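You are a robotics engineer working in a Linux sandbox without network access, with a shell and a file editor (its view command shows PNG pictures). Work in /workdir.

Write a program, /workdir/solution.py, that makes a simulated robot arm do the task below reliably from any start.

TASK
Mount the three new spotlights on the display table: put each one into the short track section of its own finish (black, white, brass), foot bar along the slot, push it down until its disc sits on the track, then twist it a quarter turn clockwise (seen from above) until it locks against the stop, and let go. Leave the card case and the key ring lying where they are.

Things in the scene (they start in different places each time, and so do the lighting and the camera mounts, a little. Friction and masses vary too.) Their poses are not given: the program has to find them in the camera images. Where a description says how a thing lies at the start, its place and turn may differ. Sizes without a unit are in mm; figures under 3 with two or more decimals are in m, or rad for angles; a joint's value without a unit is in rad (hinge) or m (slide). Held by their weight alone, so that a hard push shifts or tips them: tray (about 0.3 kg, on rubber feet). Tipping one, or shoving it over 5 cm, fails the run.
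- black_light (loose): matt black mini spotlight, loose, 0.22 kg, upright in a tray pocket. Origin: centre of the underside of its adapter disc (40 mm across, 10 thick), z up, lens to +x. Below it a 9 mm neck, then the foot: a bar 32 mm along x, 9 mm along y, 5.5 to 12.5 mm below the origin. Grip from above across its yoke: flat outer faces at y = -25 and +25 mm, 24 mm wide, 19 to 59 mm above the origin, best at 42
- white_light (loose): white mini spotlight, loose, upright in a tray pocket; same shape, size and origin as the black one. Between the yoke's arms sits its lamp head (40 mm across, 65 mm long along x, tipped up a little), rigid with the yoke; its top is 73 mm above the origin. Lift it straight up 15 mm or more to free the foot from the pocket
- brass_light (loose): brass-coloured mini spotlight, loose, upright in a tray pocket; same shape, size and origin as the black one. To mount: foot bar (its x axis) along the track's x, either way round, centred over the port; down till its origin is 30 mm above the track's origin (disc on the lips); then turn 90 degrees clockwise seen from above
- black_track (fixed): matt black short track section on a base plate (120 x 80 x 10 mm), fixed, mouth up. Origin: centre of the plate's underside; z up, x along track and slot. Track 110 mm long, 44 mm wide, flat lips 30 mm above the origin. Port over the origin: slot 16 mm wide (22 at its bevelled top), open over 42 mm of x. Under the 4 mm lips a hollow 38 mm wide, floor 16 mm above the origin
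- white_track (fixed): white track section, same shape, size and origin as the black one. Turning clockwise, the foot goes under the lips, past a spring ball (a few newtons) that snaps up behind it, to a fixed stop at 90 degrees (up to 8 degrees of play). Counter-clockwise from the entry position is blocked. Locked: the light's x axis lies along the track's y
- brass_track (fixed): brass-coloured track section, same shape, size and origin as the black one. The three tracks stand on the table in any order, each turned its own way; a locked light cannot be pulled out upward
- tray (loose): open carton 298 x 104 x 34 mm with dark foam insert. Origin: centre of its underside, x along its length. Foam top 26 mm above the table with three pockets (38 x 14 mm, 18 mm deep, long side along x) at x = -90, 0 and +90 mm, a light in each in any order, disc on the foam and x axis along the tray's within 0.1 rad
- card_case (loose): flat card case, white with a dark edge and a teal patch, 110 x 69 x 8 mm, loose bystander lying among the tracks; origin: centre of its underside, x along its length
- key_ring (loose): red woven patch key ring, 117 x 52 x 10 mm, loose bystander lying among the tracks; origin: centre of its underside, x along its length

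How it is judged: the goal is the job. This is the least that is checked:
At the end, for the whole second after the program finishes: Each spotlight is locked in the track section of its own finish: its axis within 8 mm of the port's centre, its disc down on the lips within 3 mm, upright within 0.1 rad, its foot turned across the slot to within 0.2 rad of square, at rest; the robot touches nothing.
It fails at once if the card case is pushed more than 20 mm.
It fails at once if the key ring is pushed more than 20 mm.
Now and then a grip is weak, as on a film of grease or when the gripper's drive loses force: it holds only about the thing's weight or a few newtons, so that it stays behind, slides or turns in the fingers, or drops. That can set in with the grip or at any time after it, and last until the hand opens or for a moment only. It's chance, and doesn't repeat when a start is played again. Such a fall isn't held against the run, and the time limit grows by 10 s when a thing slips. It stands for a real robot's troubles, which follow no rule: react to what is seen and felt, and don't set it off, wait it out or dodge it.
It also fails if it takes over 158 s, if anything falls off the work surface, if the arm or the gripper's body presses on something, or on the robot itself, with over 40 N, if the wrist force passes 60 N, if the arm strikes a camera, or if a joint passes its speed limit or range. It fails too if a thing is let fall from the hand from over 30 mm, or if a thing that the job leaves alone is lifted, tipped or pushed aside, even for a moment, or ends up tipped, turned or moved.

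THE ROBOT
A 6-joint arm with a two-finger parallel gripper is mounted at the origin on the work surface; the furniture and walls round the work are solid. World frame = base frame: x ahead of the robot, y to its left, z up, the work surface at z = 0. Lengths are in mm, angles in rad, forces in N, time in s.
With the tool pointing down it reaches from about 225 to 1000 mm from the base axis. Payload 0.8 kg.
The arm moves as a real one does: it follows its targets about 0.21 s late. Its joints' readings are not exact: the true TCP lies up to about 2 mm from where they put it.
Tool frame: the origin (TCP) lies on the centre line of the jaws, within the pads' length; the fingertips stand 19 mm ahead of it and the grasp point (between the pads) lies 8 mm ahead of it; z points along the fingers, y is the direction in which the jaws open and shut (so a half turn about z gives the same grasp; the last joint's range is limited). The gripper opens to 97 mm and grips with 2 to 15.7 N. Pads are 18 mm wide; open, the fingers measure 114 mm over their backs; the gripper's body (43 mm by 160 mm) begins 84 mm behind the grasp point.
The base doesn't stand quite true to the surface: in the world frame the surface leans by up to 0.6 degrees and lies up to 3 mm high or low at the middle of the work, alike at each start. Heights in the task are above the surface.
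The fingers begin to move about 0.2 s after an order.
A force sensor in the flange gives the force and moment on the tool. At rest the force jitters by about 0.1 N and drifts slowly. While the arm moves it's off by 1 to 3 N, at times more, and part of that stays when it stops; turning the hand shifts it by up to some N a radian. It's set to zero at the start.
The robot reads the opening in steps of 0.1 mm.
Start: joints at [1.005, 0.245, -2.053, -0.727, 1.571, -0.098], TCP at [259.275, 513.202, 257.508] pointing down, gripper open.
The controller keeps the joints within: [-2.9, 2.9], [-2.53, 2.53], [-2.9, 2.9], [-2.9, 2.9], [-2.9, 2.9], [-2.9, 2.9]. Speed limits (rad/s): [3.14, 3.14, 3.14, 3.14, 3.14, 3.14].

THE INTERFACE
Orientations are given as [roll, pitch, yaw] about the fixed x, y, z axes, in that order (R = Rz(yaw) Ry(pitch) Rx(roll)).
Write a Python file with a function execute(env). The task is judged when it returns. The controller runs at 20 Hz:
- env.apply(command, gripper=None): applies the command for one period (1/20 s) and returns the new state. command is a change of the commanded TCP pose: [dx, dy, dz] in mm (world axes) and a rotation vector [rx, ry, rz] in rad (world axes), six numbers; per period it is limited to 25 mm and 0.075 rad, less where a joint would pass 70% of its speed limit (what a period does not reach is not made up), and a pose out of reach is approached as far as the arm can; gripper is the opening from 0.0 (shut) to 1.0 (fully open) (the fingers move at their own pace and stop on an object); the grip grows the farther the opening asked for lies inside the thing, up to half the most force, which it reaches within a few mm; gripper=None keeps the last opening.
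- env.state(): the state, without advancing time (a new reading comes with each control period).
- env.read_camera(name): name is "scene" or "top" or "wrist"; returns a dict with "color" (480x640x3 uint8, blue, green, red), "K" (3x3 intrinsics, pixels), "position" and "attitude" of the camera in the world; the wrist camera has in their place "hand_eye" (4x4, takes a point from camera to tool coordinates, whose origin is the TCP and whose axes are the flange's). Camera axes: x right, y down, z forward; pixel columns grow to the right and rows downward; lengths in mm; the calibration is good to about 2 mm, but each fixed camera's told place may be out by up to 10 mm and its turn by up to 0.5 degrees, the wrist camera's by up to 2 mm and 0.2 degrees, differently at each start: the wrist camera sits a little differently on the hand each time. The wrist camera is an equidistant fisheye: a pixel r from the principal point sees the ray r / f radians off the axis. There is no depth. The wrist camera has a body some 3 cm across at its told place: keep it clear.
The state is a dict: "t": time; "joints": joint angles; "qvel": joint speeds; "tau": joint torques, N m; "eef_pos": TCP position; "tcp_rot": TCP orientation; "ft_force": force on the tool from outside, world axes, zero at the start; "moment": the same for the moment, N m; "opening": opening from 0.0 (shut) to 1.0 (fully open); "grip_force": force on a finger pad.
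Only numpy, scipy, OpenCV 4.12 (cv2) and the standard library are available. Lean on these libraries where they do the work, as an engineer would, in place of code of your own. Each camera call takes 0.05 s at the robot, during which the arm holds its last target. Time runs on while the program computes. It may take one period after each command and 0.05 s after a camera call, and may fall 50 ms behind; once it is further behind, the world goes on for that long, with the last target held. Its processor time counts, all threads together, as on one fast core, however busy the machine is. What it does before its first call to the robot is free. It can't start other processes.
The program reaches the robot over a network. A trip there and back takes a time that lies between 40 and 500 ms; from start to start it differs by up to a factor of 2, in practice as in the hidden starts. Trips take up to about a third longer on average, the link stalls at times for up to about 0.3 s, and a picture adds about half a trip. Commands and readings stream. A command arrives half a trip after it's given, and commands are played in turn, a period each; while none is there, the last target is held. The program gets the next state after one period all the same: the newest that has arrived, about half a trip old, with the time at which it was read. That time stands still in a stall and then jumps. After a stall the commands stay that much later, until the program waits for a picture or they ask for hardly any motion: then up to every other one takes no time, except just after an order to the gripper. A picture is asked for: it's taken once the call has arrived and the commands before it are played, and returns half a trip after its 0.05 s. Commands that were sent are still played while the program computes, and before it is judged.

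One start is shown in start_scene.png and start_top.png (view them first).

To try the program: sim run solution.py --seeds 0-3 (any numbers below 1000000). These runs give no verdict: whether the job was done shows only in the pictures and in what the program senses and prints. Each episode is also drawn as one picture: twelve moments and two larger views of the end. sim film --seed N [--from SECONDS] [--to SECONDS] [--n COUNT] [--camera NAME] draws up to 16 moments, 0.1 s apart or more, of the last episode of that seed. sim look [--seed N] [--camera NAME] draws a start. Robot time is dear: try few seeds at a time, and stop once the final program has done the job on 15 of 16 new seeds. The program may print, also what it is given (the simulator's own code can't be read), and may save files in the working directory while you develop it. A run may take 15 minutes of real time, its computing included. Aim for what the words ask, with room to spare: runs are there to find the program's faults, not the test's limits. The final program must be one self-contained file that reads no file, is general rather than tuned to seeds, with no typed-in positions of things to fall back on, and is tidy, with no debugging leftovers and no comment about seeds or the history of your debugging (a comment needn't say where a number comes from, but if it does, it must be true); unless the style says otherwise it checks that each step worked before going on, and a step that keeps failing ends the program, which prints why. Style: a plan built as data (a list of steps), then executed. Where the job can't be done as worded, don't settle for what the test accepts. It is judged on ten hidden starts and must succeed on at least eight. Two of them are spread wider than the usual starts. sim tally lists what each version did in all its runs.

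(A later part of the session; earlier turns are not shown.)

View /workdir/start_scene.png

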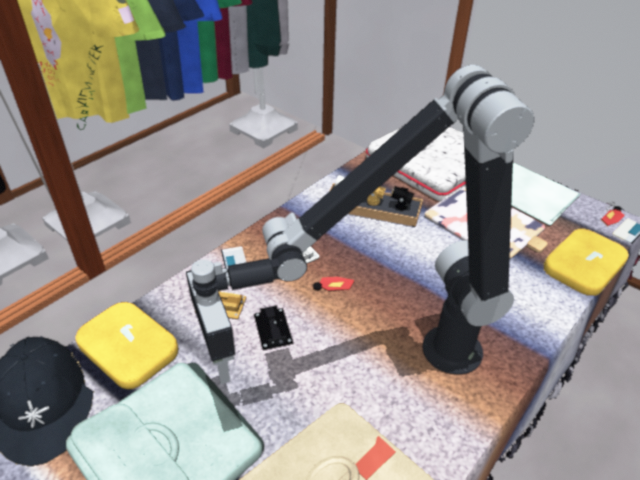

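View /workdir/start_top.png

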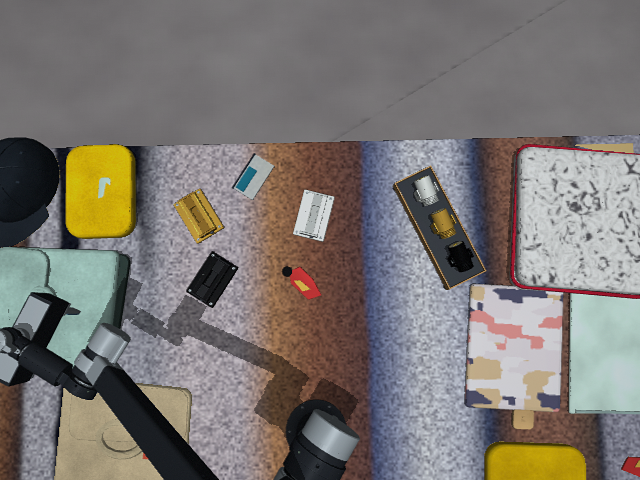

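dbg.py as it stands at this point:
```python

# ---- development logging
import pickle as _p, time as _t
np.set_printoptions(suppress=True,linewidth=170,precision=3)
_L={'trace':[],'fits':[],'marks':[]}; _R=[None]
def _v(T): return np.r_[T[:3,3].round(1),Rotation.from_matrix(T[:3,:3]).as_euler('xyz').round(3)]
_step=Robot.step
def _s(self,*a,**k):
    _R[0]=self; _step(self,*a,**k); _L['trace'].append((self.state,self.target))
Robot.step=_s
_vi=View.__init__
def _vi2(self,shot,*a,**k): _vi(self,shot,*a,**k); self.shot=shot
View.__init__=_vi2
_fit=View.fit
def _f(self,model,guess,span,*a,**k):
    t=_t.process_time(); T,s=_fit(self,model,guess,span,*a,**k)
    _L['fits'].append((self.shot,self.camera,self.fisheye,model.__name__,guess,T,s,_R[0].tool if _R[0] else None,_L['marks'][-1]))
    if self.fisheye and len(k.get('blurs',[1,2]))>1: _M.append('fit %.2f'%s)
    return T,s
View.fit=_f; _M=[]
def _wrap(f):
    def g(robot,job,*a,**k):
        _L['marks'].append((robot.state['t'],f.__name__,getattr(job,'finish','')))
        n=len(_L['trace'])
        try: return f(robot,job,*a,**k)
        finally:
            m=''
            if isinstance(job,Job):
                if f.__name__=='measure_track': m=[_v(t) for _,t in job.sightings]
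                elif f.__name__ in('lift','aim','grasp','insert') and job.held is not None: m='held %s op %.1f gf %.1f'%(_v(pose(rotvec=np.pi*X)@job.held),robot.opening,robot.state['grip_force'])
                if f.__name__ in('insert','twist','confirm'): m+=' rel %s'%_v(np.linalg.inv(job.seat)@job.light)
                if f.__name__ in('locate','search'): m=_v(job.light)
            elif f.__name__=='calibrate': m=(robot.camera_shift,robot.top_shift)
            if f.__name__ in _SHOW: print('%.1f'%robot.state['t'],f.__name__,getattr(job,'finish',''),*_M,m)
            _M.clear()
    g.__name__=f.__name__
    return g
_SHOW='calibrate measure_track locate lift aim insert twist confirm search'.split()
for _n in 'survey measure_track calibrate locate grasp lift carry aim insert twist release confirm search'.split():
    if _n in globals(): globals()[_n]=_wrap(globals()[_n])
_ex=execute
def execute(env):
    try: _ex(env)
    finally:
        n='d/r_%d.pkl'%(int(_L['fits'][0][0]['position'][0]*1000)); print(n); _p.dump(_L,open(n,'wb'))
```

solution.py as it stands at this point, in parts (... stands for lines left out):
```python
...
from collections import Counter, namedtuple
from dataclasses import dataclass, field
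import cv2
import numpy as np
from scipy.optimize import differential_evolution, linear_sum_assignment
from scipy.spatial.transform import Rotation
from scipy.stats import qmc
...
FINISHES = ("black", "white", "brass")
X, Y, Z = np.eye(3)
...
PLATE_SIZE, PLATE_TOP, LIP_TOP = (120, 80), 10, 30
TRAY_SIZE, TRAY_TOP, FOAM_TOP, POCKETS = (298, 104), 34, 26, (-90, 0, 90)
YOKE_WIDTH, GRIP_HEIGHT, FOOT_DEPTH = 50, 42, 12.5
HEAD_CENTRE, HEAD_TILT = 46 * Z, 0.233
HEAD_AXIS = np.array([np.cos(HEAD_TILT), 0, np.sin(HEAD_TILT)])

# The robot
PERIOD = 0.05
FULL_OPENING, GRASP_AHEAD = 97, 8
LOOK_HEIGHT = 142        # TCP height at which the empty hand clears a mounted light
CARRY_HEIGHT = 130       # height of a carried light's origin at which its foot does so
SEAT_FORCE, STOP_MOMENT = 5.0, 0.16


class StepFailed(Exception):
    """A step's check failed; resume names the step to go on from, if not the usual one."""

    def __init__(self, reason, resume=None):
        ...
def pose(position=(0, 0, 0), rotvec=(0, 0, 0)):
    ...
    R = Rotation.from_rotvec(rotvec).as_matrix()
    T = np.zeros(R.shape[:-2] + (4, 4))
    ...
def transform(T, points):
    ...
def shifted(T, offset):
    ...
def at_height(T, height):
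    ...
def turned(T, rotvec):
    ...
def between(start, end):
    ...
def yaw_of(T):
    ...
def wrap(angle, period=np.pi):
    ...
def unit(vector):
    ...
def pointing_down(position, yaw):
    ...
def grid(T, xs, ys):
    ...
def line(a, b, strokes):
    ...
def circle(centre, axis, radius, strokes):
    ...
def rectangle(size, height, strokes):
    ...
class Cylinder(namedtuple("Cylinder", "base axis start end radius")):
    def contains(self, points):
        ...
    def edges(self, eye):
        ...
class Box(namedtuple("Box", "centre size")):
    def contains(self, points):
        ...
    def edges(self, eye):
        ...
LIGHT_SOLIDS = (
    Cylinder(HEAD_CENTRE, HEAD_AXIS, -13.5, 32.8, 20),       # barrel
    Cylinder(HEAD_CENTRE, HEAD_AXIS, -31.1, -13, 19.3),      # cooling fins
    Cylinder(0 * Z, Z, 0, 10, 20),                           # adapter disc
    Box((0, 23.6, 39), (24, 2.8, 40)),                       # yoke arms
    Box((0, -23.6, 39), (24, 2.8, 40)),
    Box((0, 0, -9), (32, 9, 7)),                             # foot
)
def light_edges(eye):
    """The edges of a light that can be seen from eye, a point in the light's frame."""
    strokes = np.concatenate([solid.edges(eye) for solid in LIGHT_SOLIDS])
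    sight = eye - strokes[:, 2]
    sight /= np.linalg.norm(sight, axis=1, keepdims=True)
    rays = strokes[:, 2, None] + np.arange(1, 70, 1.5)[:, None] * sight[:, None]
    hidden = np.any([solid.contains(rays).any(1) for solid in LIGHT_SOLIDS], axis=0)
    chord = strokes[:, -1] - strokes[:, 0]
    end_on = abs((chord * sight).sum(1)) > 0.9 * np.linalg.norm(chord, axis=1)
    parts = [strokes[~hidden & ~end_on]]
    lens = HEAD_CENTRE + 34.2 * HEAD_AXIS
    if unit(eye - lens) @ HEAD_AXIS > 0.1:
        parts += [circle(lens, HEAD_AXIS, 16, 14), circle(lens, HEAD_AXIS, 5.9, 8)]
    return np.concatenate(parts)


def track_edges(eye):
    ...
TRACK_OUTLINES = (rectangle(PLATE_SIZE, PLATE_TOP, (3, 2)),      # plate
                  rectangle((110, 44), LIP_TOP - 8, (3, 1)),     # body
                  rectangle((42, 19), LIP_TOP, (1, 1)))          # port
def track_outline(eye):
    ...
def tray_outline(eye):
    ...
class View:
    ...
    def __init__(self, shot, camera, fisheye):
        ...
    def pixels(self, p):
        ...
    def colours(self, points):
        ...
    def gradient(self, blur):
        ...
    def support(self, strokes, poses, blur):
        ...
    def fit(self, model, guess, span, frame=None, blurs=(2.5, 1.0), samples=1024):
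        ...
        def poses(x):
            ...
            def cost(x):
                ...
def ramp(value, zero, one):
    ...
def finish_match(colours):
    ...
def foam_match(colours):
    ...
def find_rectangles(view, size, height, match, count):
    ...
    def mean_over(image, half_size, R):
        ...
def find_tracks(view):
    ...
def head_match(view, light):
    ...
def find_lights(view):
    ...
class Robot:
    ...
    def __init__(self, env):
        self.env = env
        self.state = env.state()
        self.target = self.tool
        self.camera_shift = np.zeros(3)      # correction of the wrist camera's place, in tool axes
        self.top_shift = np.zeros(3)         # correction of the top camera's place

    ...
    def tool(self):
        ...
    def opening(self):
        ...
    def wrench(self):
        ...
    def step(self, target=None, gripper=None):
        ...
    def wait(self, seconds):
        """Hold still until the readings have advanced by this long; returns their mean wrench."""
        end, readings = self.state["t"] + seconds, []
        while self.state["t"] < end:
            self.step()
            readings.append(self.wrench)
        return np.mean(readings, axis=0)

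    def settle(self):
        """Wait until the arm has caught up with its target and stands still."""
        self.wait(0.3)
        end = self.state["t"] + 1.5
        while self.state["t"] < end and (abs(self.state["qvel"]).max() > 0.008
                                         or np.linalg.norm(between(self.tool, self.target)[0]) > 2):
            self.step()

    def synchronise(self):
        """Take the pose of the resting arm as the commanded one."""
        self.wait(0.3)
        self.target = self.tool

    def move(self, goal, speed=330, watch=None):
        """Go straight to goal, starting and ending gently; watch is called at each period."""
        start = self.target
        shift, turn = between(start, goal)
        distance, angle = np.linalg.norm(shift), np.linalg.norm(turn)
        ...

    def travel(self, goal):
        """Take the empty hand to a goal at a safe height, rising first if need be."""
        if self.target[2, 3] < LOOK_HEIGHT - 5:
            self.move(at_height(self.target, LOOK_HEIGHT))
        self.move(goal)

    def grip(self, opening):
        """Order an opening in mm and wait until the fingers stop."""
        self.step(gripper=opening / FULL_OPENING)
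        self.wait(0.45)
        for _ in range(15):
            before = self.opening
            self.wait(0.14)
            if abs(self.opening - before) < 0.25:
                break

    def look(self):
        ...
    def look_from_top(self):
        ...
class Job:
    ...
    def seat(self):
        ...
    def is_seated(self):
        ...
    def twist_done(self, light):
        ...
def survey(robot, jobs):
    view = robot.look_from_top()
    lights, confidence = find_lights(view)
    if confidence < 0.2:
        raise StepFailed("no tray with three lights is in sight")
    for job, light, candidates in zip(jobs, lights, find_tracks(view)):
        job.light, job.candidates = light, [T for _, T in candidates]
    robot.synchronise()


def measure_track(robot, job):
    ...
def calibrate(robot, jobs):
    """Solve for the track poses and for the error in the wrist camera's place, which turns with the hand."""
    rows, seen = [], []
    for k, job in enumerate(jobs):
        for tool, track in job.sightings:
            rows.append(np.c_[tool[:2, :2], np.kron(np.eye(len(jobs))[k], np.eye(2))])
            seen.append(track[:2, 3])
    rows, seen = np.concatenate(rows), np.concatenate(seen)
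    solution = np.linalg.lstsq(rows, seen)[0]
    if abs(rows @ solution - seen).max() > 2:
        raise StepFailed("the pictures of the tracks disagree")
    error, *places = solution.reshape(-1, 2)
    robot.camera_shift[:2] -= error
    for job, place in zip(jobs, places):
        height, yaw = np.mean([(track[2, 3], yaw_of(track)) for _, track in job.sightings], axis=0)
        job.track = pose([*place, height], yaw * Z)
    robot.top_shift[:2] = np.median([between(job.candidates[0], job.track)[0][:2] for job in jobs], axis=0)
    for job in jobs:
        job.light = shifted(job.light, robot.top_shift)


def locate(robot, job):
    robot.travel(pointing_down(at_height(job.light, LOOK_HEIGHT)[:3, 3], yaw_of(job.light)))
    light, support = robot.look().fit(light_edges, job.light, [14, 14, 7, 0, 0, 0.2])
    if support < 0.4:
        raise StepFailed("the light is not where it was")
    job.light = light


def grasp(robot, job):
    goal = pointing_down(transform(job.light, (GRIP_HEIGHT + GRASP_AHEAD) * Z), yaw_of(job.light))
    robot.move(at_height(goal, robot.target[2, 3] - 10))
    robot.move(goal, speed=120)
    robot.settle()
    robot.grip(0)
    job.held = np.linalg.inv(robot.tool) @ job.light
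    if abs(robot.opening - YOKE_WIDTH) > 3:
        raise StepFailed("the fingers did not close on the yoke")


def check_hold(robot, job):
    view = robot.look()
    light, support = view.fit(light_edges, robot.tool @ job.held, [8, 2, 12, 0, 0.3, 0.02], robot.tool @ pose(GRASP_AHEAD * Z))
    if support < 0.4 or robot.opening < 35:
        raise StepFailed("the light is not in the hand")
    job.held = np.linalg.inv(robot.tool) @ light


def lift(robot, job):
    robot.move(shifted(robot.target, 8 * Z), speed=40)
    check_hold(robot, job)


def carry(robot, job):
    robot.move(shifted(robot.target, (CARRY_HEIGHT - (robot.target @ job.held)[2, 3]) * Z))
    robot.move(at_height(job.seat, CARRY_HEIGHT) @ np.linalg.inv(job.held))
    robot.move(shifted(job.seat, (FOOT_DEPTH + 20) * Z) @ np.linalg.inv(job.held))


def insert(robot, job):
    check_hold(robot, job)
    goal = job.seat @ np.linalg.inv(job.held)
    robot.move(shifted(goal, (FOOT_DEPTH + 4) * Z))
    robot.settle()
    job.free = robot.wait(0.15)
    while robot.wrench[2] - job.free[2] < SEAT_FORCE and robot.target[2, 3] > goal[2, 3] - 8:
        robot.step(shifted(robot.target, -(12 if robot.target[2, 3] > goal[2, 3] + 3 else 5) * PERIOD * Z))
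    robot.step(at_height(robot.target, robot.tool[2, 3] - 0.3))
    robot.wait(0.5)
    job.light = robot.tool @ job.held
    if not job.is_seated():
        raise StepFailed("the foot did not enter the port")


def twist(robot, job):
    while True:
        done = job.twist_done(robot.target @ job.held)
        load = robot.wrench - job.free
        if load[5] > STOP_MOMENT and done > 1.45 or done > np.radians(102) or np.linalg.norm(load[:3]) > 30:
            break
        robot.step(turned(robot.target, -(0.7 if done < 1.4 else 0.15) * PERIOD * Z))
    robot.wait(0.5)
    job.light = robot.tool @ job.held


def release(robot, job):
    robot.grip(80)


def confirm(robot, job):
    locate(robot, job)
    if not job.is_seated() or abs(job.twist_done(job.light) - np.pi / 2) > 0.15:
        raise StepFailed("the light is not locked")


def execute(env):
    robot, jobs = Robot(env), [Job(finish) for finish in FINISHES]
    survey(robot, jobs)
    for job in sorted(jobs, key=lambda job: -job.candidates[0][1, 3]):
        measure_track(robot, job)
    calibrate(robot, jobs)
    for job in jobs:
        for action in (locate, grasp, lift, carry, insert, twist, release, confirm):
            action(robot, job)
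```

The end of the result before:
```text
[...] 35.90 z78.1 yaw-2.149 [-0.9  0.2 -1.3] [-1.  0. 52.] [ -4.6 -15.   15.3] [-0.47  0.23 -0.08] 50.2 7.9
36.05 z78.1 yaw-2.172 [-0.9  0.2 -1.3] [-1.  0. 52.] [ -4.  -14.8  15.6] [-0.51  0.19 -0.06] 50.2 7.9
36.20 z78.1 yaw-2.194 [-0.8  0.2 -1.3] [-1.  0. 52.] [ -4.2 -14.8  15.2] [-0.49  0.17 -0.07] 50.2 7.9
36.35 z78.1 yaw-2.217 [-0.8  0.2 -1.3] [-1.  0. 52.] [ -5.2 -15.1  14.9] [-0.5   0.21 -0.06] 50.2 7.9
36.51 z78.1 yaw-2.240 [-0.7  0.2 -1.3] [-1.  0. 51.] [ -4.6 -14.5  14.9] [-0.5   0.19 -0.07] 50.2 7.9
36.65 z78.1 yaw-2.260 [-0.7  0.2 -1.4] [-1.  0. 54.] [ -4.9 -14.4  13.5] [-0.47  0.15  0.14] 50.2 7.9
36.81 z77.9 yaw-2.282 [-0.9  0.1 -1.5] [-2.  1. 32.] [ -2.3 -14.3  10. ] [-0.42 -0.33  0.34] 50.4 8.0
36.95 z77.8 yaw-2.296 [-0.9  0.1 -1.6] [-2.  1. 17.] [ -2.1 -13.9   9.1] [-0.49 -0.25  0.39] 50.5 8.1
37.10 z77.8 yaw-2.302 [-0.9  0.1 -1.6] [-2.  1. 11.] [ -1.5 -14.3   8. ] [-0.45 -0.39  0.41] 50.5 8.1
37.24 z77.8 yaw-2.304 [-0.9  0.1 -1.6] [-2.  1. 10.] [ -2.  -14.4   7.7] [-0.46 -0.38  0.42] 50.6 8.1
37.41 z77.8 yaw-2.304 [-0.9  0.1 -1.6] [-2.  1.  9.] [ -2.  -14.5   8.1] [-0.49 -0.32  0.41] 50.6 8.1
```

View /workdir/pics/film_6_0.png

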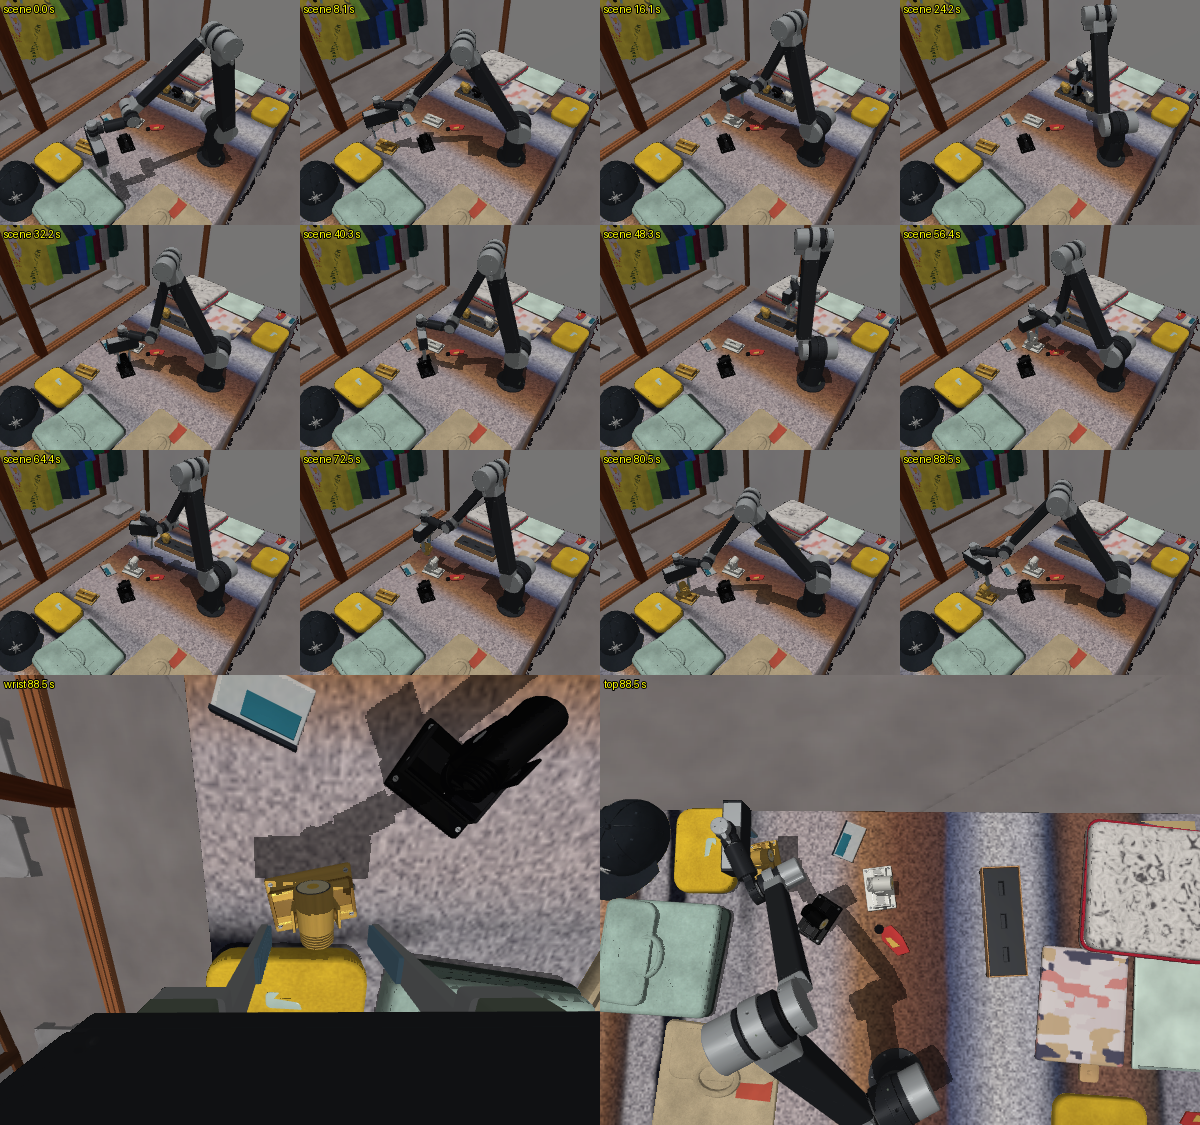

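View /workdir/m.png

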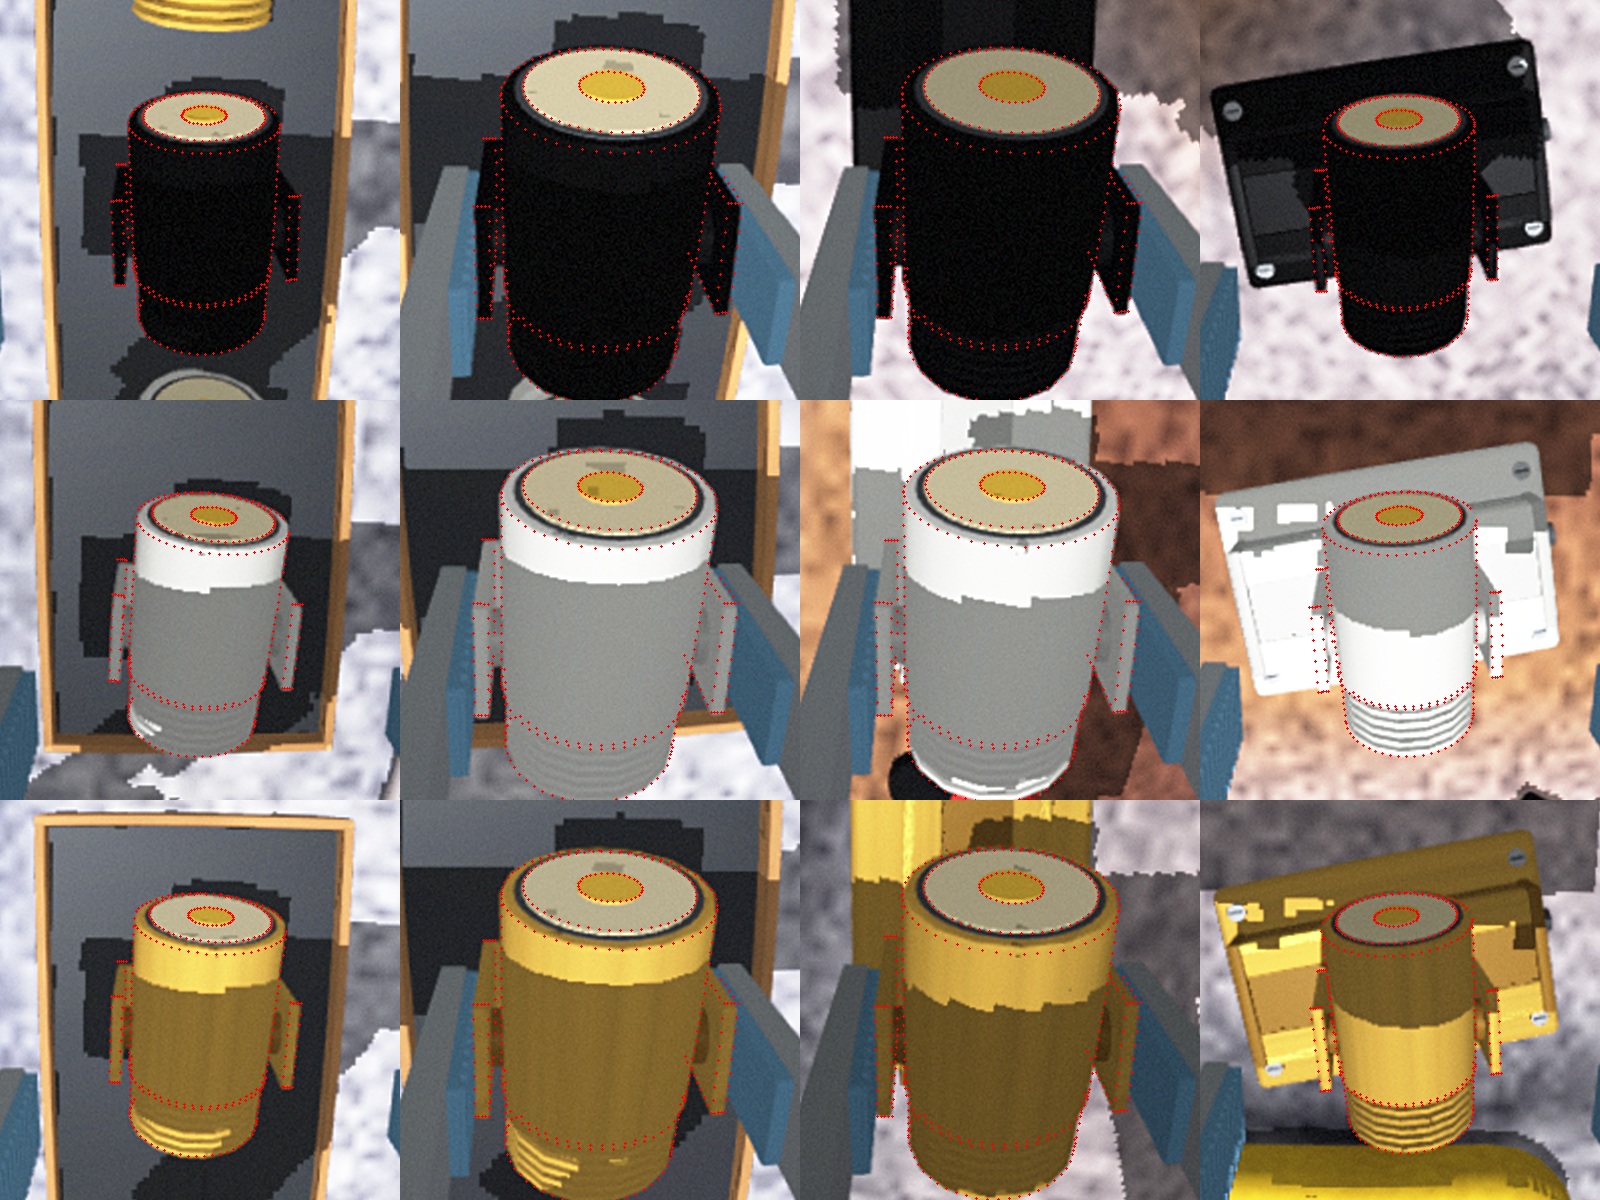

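```bash
cd /workdir; python3 - <<'E'
s=open('solution.py').read()
s=s.replace("circle(lens, HEAD_AXIS, 16, 14), circle(lens, HEAD_AXIS, 5.9, 8)]","circle(lens, HEAD_AXIS, 16, 14), circle(lens, HEAD_AXIS, 5.9, 12)]")
s=s.replace('''    def synchronise(self):
        """Take the pose of the resting arm as the commanded one."""
        self.wait(0.3)
        self.target = self.tool
''','''    def synchronise(self):
        """Remove the steady difference between the target kept here and where the arm comes to rest."""
        shift, turn = np.median(self.rest_errors, axis=0)
        self.target, self.rest_errors = turned(shifted(self.target, shift), turn), []
''')
s=s.replace('''        self.camera_shift =''','''        self.rest_errors = []                # (shift, turn) from target to resting arm
        self.camera_shift =''')
s=s.replace('''        self.step()
        return View(shot''','''        self.step()
        self.rest_errors.append(between(self.target, self.tool))
        return View(shot''')
s=s.replace('''candidates]
    robot.synchronise()
''','''candidates]
''').replace('''robot.top_shift)

''','''robot.top_shift)
    robot.synchronise()

''')
s=s.replace("SEAT_FORCE, STOP_MOMENT = 5.0, 0.16","""RELEASE_OPENING = 80
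SEAT_FORCE, JAM_FORCE, STOP_MOMENT = 4.0, 30.0, 0.16
GOOD_FIT = 0.38          # least edge support for a part to count as seen
PORT_SEARCH = ((0, 0), (0, 0), (3, 0), (-3, 0))   # aim, relative to the port, at each try
MAX_FAILURES = 4""")
s=s[:s.index("def locate(")]+'''def locate(robot, job):
    """Measure the pose of the standing light from above."""
    if robot.opening < RELEASE_OPENING - 5:
        robot.grip(RELEASE_OPENING)
    robot.travel(pointing_down(at_height(job.light, LOOK_HEIGHT)[:3, 3], yaw_of(job.light)))
    light, support = robot.look().fit(light_edges, pose(job.light[:3, 3], yaw_of(job.light) * Z), [14, 14, 7, 0, 0, 0.2],
                                      samples=2048)
    if support < GOOD_FIT:
        raise StepFailed("the light is not where it was")
    job.light = light


def grasp(robot, job):
    goal = pointing_down(transform(job.light, (GRIP_HEIGHT + GRASP_AHEAD) * Z), yaw_of(job.light))
    robot.move(at_height(goal, robot.target[2, 3] - 10))
    robot.move(goal, speed=120)
    robot.settle()
    robot.grip(0)
    job.held = np.linalg.inv(goal) @ job.light
    if abs(robot.opening - YOKE_WIDTH) > 3:
        raise StepFailed("the fingers did not close on the yoke")


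def measure_hold(robot, job):
    """Update the light's pose in the hand; the pads leave it free to slide and to swivel between them."""
    view, pads = robot.look(), robot.tool @ pose(GRASP_AHEAD * Z)
    expected = robot.tool @ job.held
    light, support = view.fit(light_edges, expected, [4, 1.5, 10, 0, 0, 0], pads, samples=256)
    swivelled, better = view.fit(light_edges, expected, [10, 1.5, 22, 0, 0.6, 0], pads, samples=2048)
    if better > support + 0.04:
        light, support = swivelled, better
    check_not_dropped(robot, job)
    if support < GOOD_FIT:
        raise StepFailed("the light cannot be made out in the hand")
    job.held = np.linalg.inv(robot.tool) @ light


def check_not_dropped(robot, job):
    if robot.opening < 25:
        job.light = robot.tool @ job.held
        raise StepFailed("the light fell from the hand", resume=locate)


def lift(robot, job):
    """Lift the light a little and see that it came along; if not, set it back."""
    if job.is_seated():
        return
    robot.move(shifted(robot.target, 9 * Z), speed=40)
    measure_hold(robot, job)
    rise = (robot.tool @ job.held)[2, 3] - job.light[2, 3]
    if rise < 4.5 or robot.state["grip_force"] < 5:
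        robot.move(shifted(robot.target, -np.clip(rise, 0, 9) * Z), speed=40)
        robot.settle()
        raise StepFailed("the grip is weak")


def carry(robot, job):
    if job.is_seated():
        return
    tool_for = np.linalg.inv(job.held)
    for light in (at_height(robot.target @ job.held, CARRY_HEIGHT), at_height(job.seat, CARRY_HEIGHT),
                  shifted(job.seat, (FOOT_DEPTH + 25) * Z)):
        robot.move(light @ tool_for, watch=lambda: check_not_dropped(robot, job))


def insert(robot, job):
    """Lower the foot through the port until the disc presses on the lips."""
    if job.is_seated():
        return
    measure_hold(robot, job)
    goal = job.seat @ pose([*PORT_SEARCH[job.misses % len(PORT_SEARCH)], 0]) @ np.linalg.inv(job.held)
    robot.move(shifted(goal, (FOOT_DEPTH + 5) * Z))
    robot.settle()
    touched = robot.lower_to_touch(goal[2, 3])
    light = robot.tool @ job.held
    check_not_dropped(robot, job)
    if touched and light[2, 3] > job.seat[2, 3] + 5:
        job.misses += 1
        robot.move(shifted(robot.target, 20 * Z))
        raise StepFailed("the foot did not enter the port")
    job.light = at_height(light, job.seat[2, 3])
    if not touched or np.linalg.norm(job.held[:3, 3] - (GRIP_HEIGHT + GRASP_AHEAD) * Z) > 7 or job.held[2, 2] > -0.995:
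        raise StepFailed("the light has shifted in the hand", resume=locate)


def twist(robot, job):
    """Turn the light clockwise, pressing lightly, until the stop is felt."""
    free, height = robot.free_wrench, robot.target[2, 3]
    moments = [robot.wrench[5]]
    while (done := job.twist_done(robot.target @ job.held)) < np.radians(106):
        load = robot.wrench - free
        moments.append(robot.wrench[5])
        resistance = moments[-1] - np.median(moments[-30:])
        if resistance > (STOP_MOMENT if done > 1.5 else 3 * STOP_MOMENT) or np.linalg.norm(load[:3]) > JAM_FORCE:
            break
        give = 0.015 * (load[2] - np.clip(load[2], SEAT_FORCE, 2 * SEAT_FORCE))
        target = at_height(robot.target, np.clip(robot.target[2, 3] + give, height - 1, height + 2))
        robot.step(turned(target, -(0.7 if done < 1.48 else 0.15) * PERIOD * Z))
    robot.step(turned(robot.target, between(robot.target, robot.tool)[1] * Z))
    robot.wait(0.3)
    job.light = at_height(robot.tool @ job.held, job.seat[2, 3])
    if resistance < STOP_MOMENT:
        raise StepFailed("the stop was not felt")


def confirm(robot, job):
    """Let go, rise and look at the light."""
    locate(robot, job)
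    if not job.is_seated() or not -0.03 < job.twist_done(job.light) - np.pi / 2 < 0.17:
        raise StepFailed("the light is not locked")


# ---------------------------------------------------------------- the plan

Step = namedtuple("Step", "action subject fallback")


def mounting_plan(jobs):
    """Measure the tracks on the way to the tray, then fill the farthest first."""
    tray = np.mean([job.light[:3, 3] for job in jobs], axis=0)
    order = sorted(jobs, key=lambda job: -np.linalg.norm(job.candidates[0][:3, 3] - tray))
    plan = [Step(measure_track, job, measure_track) for job in order] + [Step(calibrate, jobs, calibrate)]
    for job in order:
        plan += [Step(locate, job, locate), Step(grasp, job, locate), Step(lift, job, locate), Step(carry, job, locate),
                 Step(insert, job, insert), Step(twist, job, locate), Step(confirm, job, locate)]
    return plan


def run(robot, plan):
    """Execute the steps in turn, going on from a step's fallback when it fails; True if all were done."""
    failures, index = Counter(), 0
    while index < len(plan):
        action, subject, fallback = plan[index]
        try:
            action(robot, subject)
            index += 1
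        except StepFailed as failure:
            failures[index] += 1
            name = f"{action.__name__} {getattr(subject, 'finish', 'all')}"
            print(f"{robot.state['t']:.1f} s, {name}: {failure}")
            if failures[index] == MAX_FAILURES:
                print(f"Stopped: '{name}' failed {MAX_FAILURES} times.")
                return False
            index = [(step.action, step.subject) for step in plan].index((failure.resume or fallback, subject))
    return True


def execute(env):
    robot, jobs = Robot(env), [Job(finish) for finish in FINISHES]
    if run(robot, [Step(survey, jobs, survey)]) and run(robot, mounting_plan(jobs)):
        print("All three lights are locked in their tracks.")
'''
s=s.replace('''    def grip(self, opening):''','''    def lower_to_touch(self, expected_height):
        """Go down slowly until something pushes back; False if nothing does near the expected TCP height."""
        self.free_wrench = self.wait(0.15)
        while self.wrench[2] - self.free_wrench[2] < SEAT_FORCE:
            gap = self.target[2, 3] - expected_height
            if gap < -8:
                return False
            self.step(shifted(self.target, -(12 if gap > 3 else 4) * PERIOD * Z))
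        self.step(at_height(self.target, self.tool[2, 3]))
        self.wait(0.3)
        return True

    def grip(self, opening):''').replace('''        self.rest_errors = []  ''','''        self.free_wrench = self.wrench       # the latest reading taken without contact
        self.rest_errors = []  ''').replace('''    robot.grip(0)
''','''    robot.free_wrench = robot.wrench
    robot.grip(0)
''')
open('solution.py','w').write(s)
E
sed -i "s/^_SHOW=.*/_SHOW='locate lift insert confirm search calibrate'.split()/; s/            _M.clear()/            if f.__name__ in _SHOW: _M.clear()/" dbg.py
cat solution.py dbg.py > dev.py; sim run dev.py --seeds 12,20,32,48,52,64 | cut -c1-210
```

```text
seed 12: ran (48.93 s, 4.28 s of it while the program computed)
  peaks (forces smoothed over 0.04 s; joint_speed as a share of its limit): {'wrist_N': 11.97, 'joint_speed': 0.45}
  printed:
    17.7 calibrate  fit 0.44 fit 0.40 fit 0.63 fit 0.61 fit 0.76 fit 0.76 (array([-1.609, -1.866,  0.   ]), array([-0.113, -7.549,  0.   ]))
    20.5 locate white fit 0.65 [ 486.3   -397.5     30.8      0.       0.      -0.688]
    24.4 lift white fit 0.63 fit 0.64 held [ -0.6   0.4 -50.5   0.    0.    0. ] op 50.2 gf 7.8
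    33.9 insert white fit 0.56 fit 0.56 held [ -0.6   0.4 -50.8   0.    0.    0. ] op 50.2 gf 7.8 rel [ 269.9   -690.4      8.6      0.       0.      -0.151]
    33.9 s, insert white: the foot did not enter the port
    38.7 insert white fit 0.56 fit 0.57 held [ -0.7   0.4 -50.8   0.    0.    0. ] op 50.2 gf 7.8 rel [ 269.9   -690.4      8.6      0.       0.      -0.151]
    38.7 s, insert white: the foot did not enter the port
    43.2 insert white fit 0.56 fit 0.57 held [ -0.7   0.4 -50.8   0.    0.    0. ] op 50.2 gf 7.8 rel [ 269.9   -690.4      8.6      0.       0.      -0.151]
    43.2 s, insert white: the foot did not enter the port
    47.4 insert white fit 0.56 fit 0.57 held [ -0.7   0.4 -50.8   0.    0.    0. ] op 50.2 gf 7.9 rel [ 269.9   -690.4      8.6      0.       0.      -0.151]
    47.4 s, insert white: the foot did not enter the port
    Stopped: 'insert white' failed 4 times.
    d/r_278753.pkl
seed 20: ran (95.5 s, 5.53 s of it while the program computed)
  peaks (forces smoothed over 0.04 s; joint_speed as a share of its limit): {'wrist_N': 16.29, 'joint_speed': 0.55}
  printed:
    18.8 calibrate  fit 0.63 fit 0.63 fit 0.73 fit 0.74 fit 0.48 fit 0.48 (array([-1.032, -2.07 ,  0.   ]), array([3.644, 8.403, 0.   ]))
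    21.4 locate brass fit 0.61 [ 368.1   -287.3     30.9      0.       0.      -0.064]
    25.2 lift brass fit 0.58 fit 0.59 held [ -0.3   0.4 -50.6  -0.    0.    0. ] op 50.2 gf 7.8
    34.8 insert brass fit 0.58 fit 0.59 held [ -0.3   0.4 -50.8  -0.    0.   -0. ] op 50.2 gf 7.8 rel [ 1.5   -0.3    0.    -0.001 -0.006 -0.   ]
    41.8 locate brass fit 0.57 [584.2  301.1   28.     0.     0.    -1.17]
    41.8 confirm brass  rel [ 0.8    0.8    0.8    0.     0.    -1.664]
    45.9 locate black fit 0.59 [ 457.4   -296.7     29.1      0.       0.      -0.036]
    50.9 lift black fit 0.58 fit 0.61 held [  0.6   0.3 -54.   -0.    0.   -0. ] op 50.2 gf 7.8
    50.9 s, lift black: the grip is weak
    53.3 locate black fit 0.59 [ 457.   -297.     29.3     0.      0.     -0.04]
    57.1 lift black fit 0.59 fit 0.61 held [  0.3   0.4 -49.3  -0.    0.    0. ] op 50.2 gf 7.8
    65.3 insert black fit 0.59 fit 0.62 held [ -0.    0.2 -50.2   0.    0.    0. ] op 50.2 gf 7.9 rel [ 1.5    0.2    0.    -0.    -0.006 -0.002]
    72.0 locate black fit 0.56 [406.3   122.8    29.9     0.      0.     -1.701]
    72.0 confirm black  rel [ 0.7   -0.2    1.5    0.     0.    -1.655]
    75.5 locate white fit 0.64 [ 547.5   -305.1     29.9      0.       0.      -0.127]
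    79.2 lift white fit 0.58 fit 0.60 held [ -0.1   0.4 -50.4  -0.    0.    0. ] op 50.2 gf 7.8
    87.2 insert white fit 0.54 fit 0.56 held [  0.1   0.4 -50.    0.    0.   -0. ] op 50.2 gf 7.9 rel [ 1.2   -0.4    0.    -0.002 -0.005 -0.002]
    94.0 locate white fit 0.47 [496.3   14.1   30.     0.     0.    -1.43]
    94.0 confirm white  rel [ 0.7    0.4   -0.8    0.     0.    -1.666]
    All three lights are locked in their tracks.
    d/r_306391.pkl
seed 32: ran (83.77 s, 5.2 s of it while the program computed)
  peaks (forces smoothed over 0.04 s; joint_speed as a share of its limit): {'wrist_N': 16.86, 'joint_speed': 0.66}
  printed:
    18.4 calibrate  fit 0.76 fit 0.76 fit 0.46 fit 0.51 fit 0.63 fit 0.61 (array([-1.128, -1.622,  0.   ]), array([  0.055, -21.02 ,   0.   ]))
    21.1 locate black fit 0.62 [ 480.    -191.8     28.6      0.       0.       0.095]
    25.0 lift black fit 0.62 fit 0.63 held [  0.1   0.2 -49.7   0.    0.    0. ] op 50.2 gf 7.8
    33.3 insert black fit 0.62 fit 0.64 held [ -0.1   0.1 -49.9  -0.    0.    0. ] op 50.2 gf 7.8 rel [ 1.2    0.1    0.    -0.001 -0.005 -0.   ]
    40.0 locate black fit 0.60 [529.9   233.7    28.5     0.      0.     -1.544]
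    40.0 confirm black  rel [ 0.2   0.3   1.4   0.    0.   -1.66]
    43.4 locate white fit 0.66 [ 570.6   -184.6     30.1      0.       0.       0.074]
    47.3 lift white fit 0.63 fit 0.64 held [ -0.6   0.3 -51.1  -0.    0.    0. ] op 50.2 gf 7.8
    55.0 insert white fit 0.59 fit 0.60 held [ -0.7   0.2 -51.4   0.    0.   -0. ] op 50.2 gf 7.8 rel [ 1.7   -0.4    0.    -0.003 -0.008  0.   ]
    61.6 locate white fit 0.57 [401.3   134.1    32.5     0.      0.     -1.302]
    61.6 confirm white  rel [ 1.     0.4    4.7    0.     0.    -1.661]
    64.5 locate brass fit 0.64 [ 390.5  -198.2    30.3     0.      0.      0.08]
    68.3 lift brass fit 0.63 fit 0.64 held [ -0.3   0.3 -50.4  -0.    0.   -0. ] op 50.2 gf 7.8
    75.6 insert brass fit 0.62 fit 0.62 held [ -0.4   0.2 -50.4  -0.    0.   -0. ] op 50.2 gf 7.9 rel [ 1.4    0.2    0.    -0.    -0.006 -0.   ]
    82.2 locate brass fit 0.61 [534.1    -3.1    31.5     0.      0.     -2.102]
    82.2 confirm brass  rel [ 0.4    0.6    2.1    0.     0.    -1.669]
    All three lights are locked in their tracks.
    d/r_294018.pkl
seed 48: ran (85.98 s, 5.1 s of it while the program computed)
  peaks (forces smoothed over 0.04 s; joint_speed as a share of its limit): {'wrist_N': 15.44, 'joint_speed': 0.57}
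  printed:
    17.6 calibrate  fit 0.50 fit 0.50 fit 0.64 fit 0.64 fit 0.79 fit 0.79 (array([-3.328, -0.933,  0.   ]), array([-5.051,  6.306,  0.   ]))
    20.8 locate white fit 0.67 [ 517.2   -174.8     27.8      0.       0.       0.605]
    24.7 lift white fit 0.65 fit 0.66 held [ -0.2   0.5 -50.2   0.    0.    0. ] op 50.2 gf 7.8
    32.9 insert white fit 0.55 fit 0.55 held [ -0.2   0.6 -50.2  -0.    0.    0. ] op 50.2 gf 7.9 rel [ 0.9    0.4    0.     0.001 -0.004 -0.   ]
    39.5 locate white fit 0.55 [505.9  352.4   24.3    0.     0.    -1.82]
    39.5 confirm white  rel [ 0.7    0.2    0.4    0.     0.    -1.667]
    43.5 locate brass fit 0.66 [ 588.2  -119.6    26.5     0.      0.      0.64]
    47.2 lift brass fit 0.63 fit 0.65 held [  0.4   0.5 -49.8   0.    0.   -0. ] op 50.2 gf 7.8
    55.5 insert brass fit 0.62 fit 0.62 held [  0.2   0.6 -50.2  -0.    0.   -0. ] op 50.2 gf 7.9 rel [ 1.2    0.2    0.     0.    -0.005 -0.   ]
    62.3 locate brass fit 0.62 [438.1   146.1    29.8     0.      0.     -1.956]
    62.3 confirm brass  rel [ 1.2   -1.6    0.3    0.     0.    -1.646]
    66.4 locate black fit 0.61 [ 445.2   -230.6     24.6      0.       0.       0.659]
    70.1 lift black fit 0.62 fit 0.64 held [  0.5   0.4 -47.   -0.    0.    0. ] op 50.2 gf 7.8
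    77.6 insert black fit 0.65 fit 0.66 held [  0.9   0.5 -46.3  -0.    0.    0. ] op 50.2 gf 7.9 rel [ 0.6    0.6    0.     0.    -0.004  0.   ]
    84.5 locate black fit 0.62 [628.8    78.6    27.1     0.      0.     -2.242]
    84.5 confirm black  rel [ 0.3   -1.     1.6    0.     0.    -1.658]
    All three lights are locked in their tracks.
    d/r_294087.pkl
seed 52: ran (96.78 s, 6.13 s of it while the program computed)
  peaks (forces smoothed over 0.04 s; joint_speed as a share of its limit): {'wrist_N': 17.87, 'joint_speed': 0.47}
  printed:
    17.2 calibrate  fit 0.67 fit 0.66 fit 0.78 fit 0.78 fit 0.55 fit 0.55 (array([ 0.353, -1.74 ,  0.   ]), array([-1.437,  8.527,  0.   ]))
    19.5 locate brass fit 0.67 [ 515.8   -329.9     27.4      0.       0.      -0.332]
    23.7 lift brass fit 0.64 fit 0.66 held [  0.4   0.5 -58.3  -0.    0.    0. ] op 50.2 gf 5.8
    23.7 s, lift brass: the grip is weak
    26.0 locate brass fit 0.68 [ 516.1   -328.8     28.1      0.       0.      -0.331]
    29.6 lift brass fit 0.63 fit 0.65 held [ -0.5   0.4 -51.1   0.    0.   -0. ] op 50.2 gf 7.8
    39.1 insert brass fit 0.62 fit 0.63 held [ -0.5   0.4 -51.4  -0.    0.   -0. ] op 50.2 gf 7.8 rel [ 0.8    0.4    0.     0.    -0.004  0.   ]
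    45.1 locate brass fit 0.62 [458.2   358.7    26.4     0.      0.     -1.507]
    45.1 confirm brass  rel [ 1.3    1.     0.8    0.     0.    -1.625]
    49.3 locate black fit 0.63 [ 428.8   -305.4     26.5      0.       0.      -0.336]
    53.6 lift black fit 0.63 fit 0.64 held [  0.6   0.4 -57.3   0.    0.    0. ] op 50.2 gf 7.8
    53.6 s, lift black: the grip is weak
    55.9 locate black fit 0.63 [ 428.6   -304.8     26.1      0.       0.      -0.333]
    59.6 lift black fit 0.64 fit 0.65 held [  0.1   0.3 -48.7   0.    0.    0. ] op 50.2 gf 7.8
    67.5 insert black fit 0.63 fit 0.65 held [  0.1   0.3 -48.9   0.    0.    0. ] op 50.2 gf 7.8 rel [ 1.5    0.     0.    -0.001 -0.006 -0.   ]
    74.0 locate black fit 0.63 [484.6    96.8    28.6     0.      0.     -1.675]
    74.0 confirm black  rel [ 0.6   -0.4    3.4    0.     0.    -1.665]
    77.4 locate white fit 0.66 [ 603.    -354.1     27.2      0.       0.      -0.286]
    81.0 lift white fit 0.62 fit 0.64 held [ -0.5   0.5 -50.9  -0.    0.    0. ] op 50.2 gf 7.8
    88.5 insert white fit 0.60 fit 0.61 held [ -0.4   0.5 -50.7  -0.    0.    0. ] op 50.2 gf 7.8 rel [ 1.2   -0.4    0.    -0.002 -0.005 -0.   ]
    95.2 locate white fit 0.53 [595.3   -50.1    30.      0.      0.     -1.619]
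    95.2 confirm white  rel [ 0.8   -0.1    2.7    0.     0.    -1.664]
    All three lights are locked in their tracks.
    d/r_291953.pkl
seed 64: ran (16.48 s, 3.08 s of it while the program computed)
  peaks (forces smoothed over 0.04 s; joint_speed as a share of its limit): {'wrist_N': 0.58, 'joint_speed': 0.24}
  printed:
    5.7 s, measure_track white: the wrist camera sees no track there
    7.5 s, measure_track white: the wrist camera sees no track there
    11.2 s, measure_track white: the wrist camera sees no track there
    15.0 s, measure_track white: the wrist camera sees no track there
    Stopped: 'measure_track white' failed 4 times.
    d/r_314342.pkl
seed 12 drawn, picture: /workdir/pics/film_12_12.png
seed 20 drawn, picture: /workdir/pics/film_12_20.png
seed 32 drawn, picture: /workdir/pics/film_12_32.png
seed 48 drawn, picture: /workdir/pics/film_12_48.png
seed 52 drawn, picture: /workdir/pics/film_12_52.png
seed 64 drawn, picture: /workdir/pics/film_12_64.png
6 run
```

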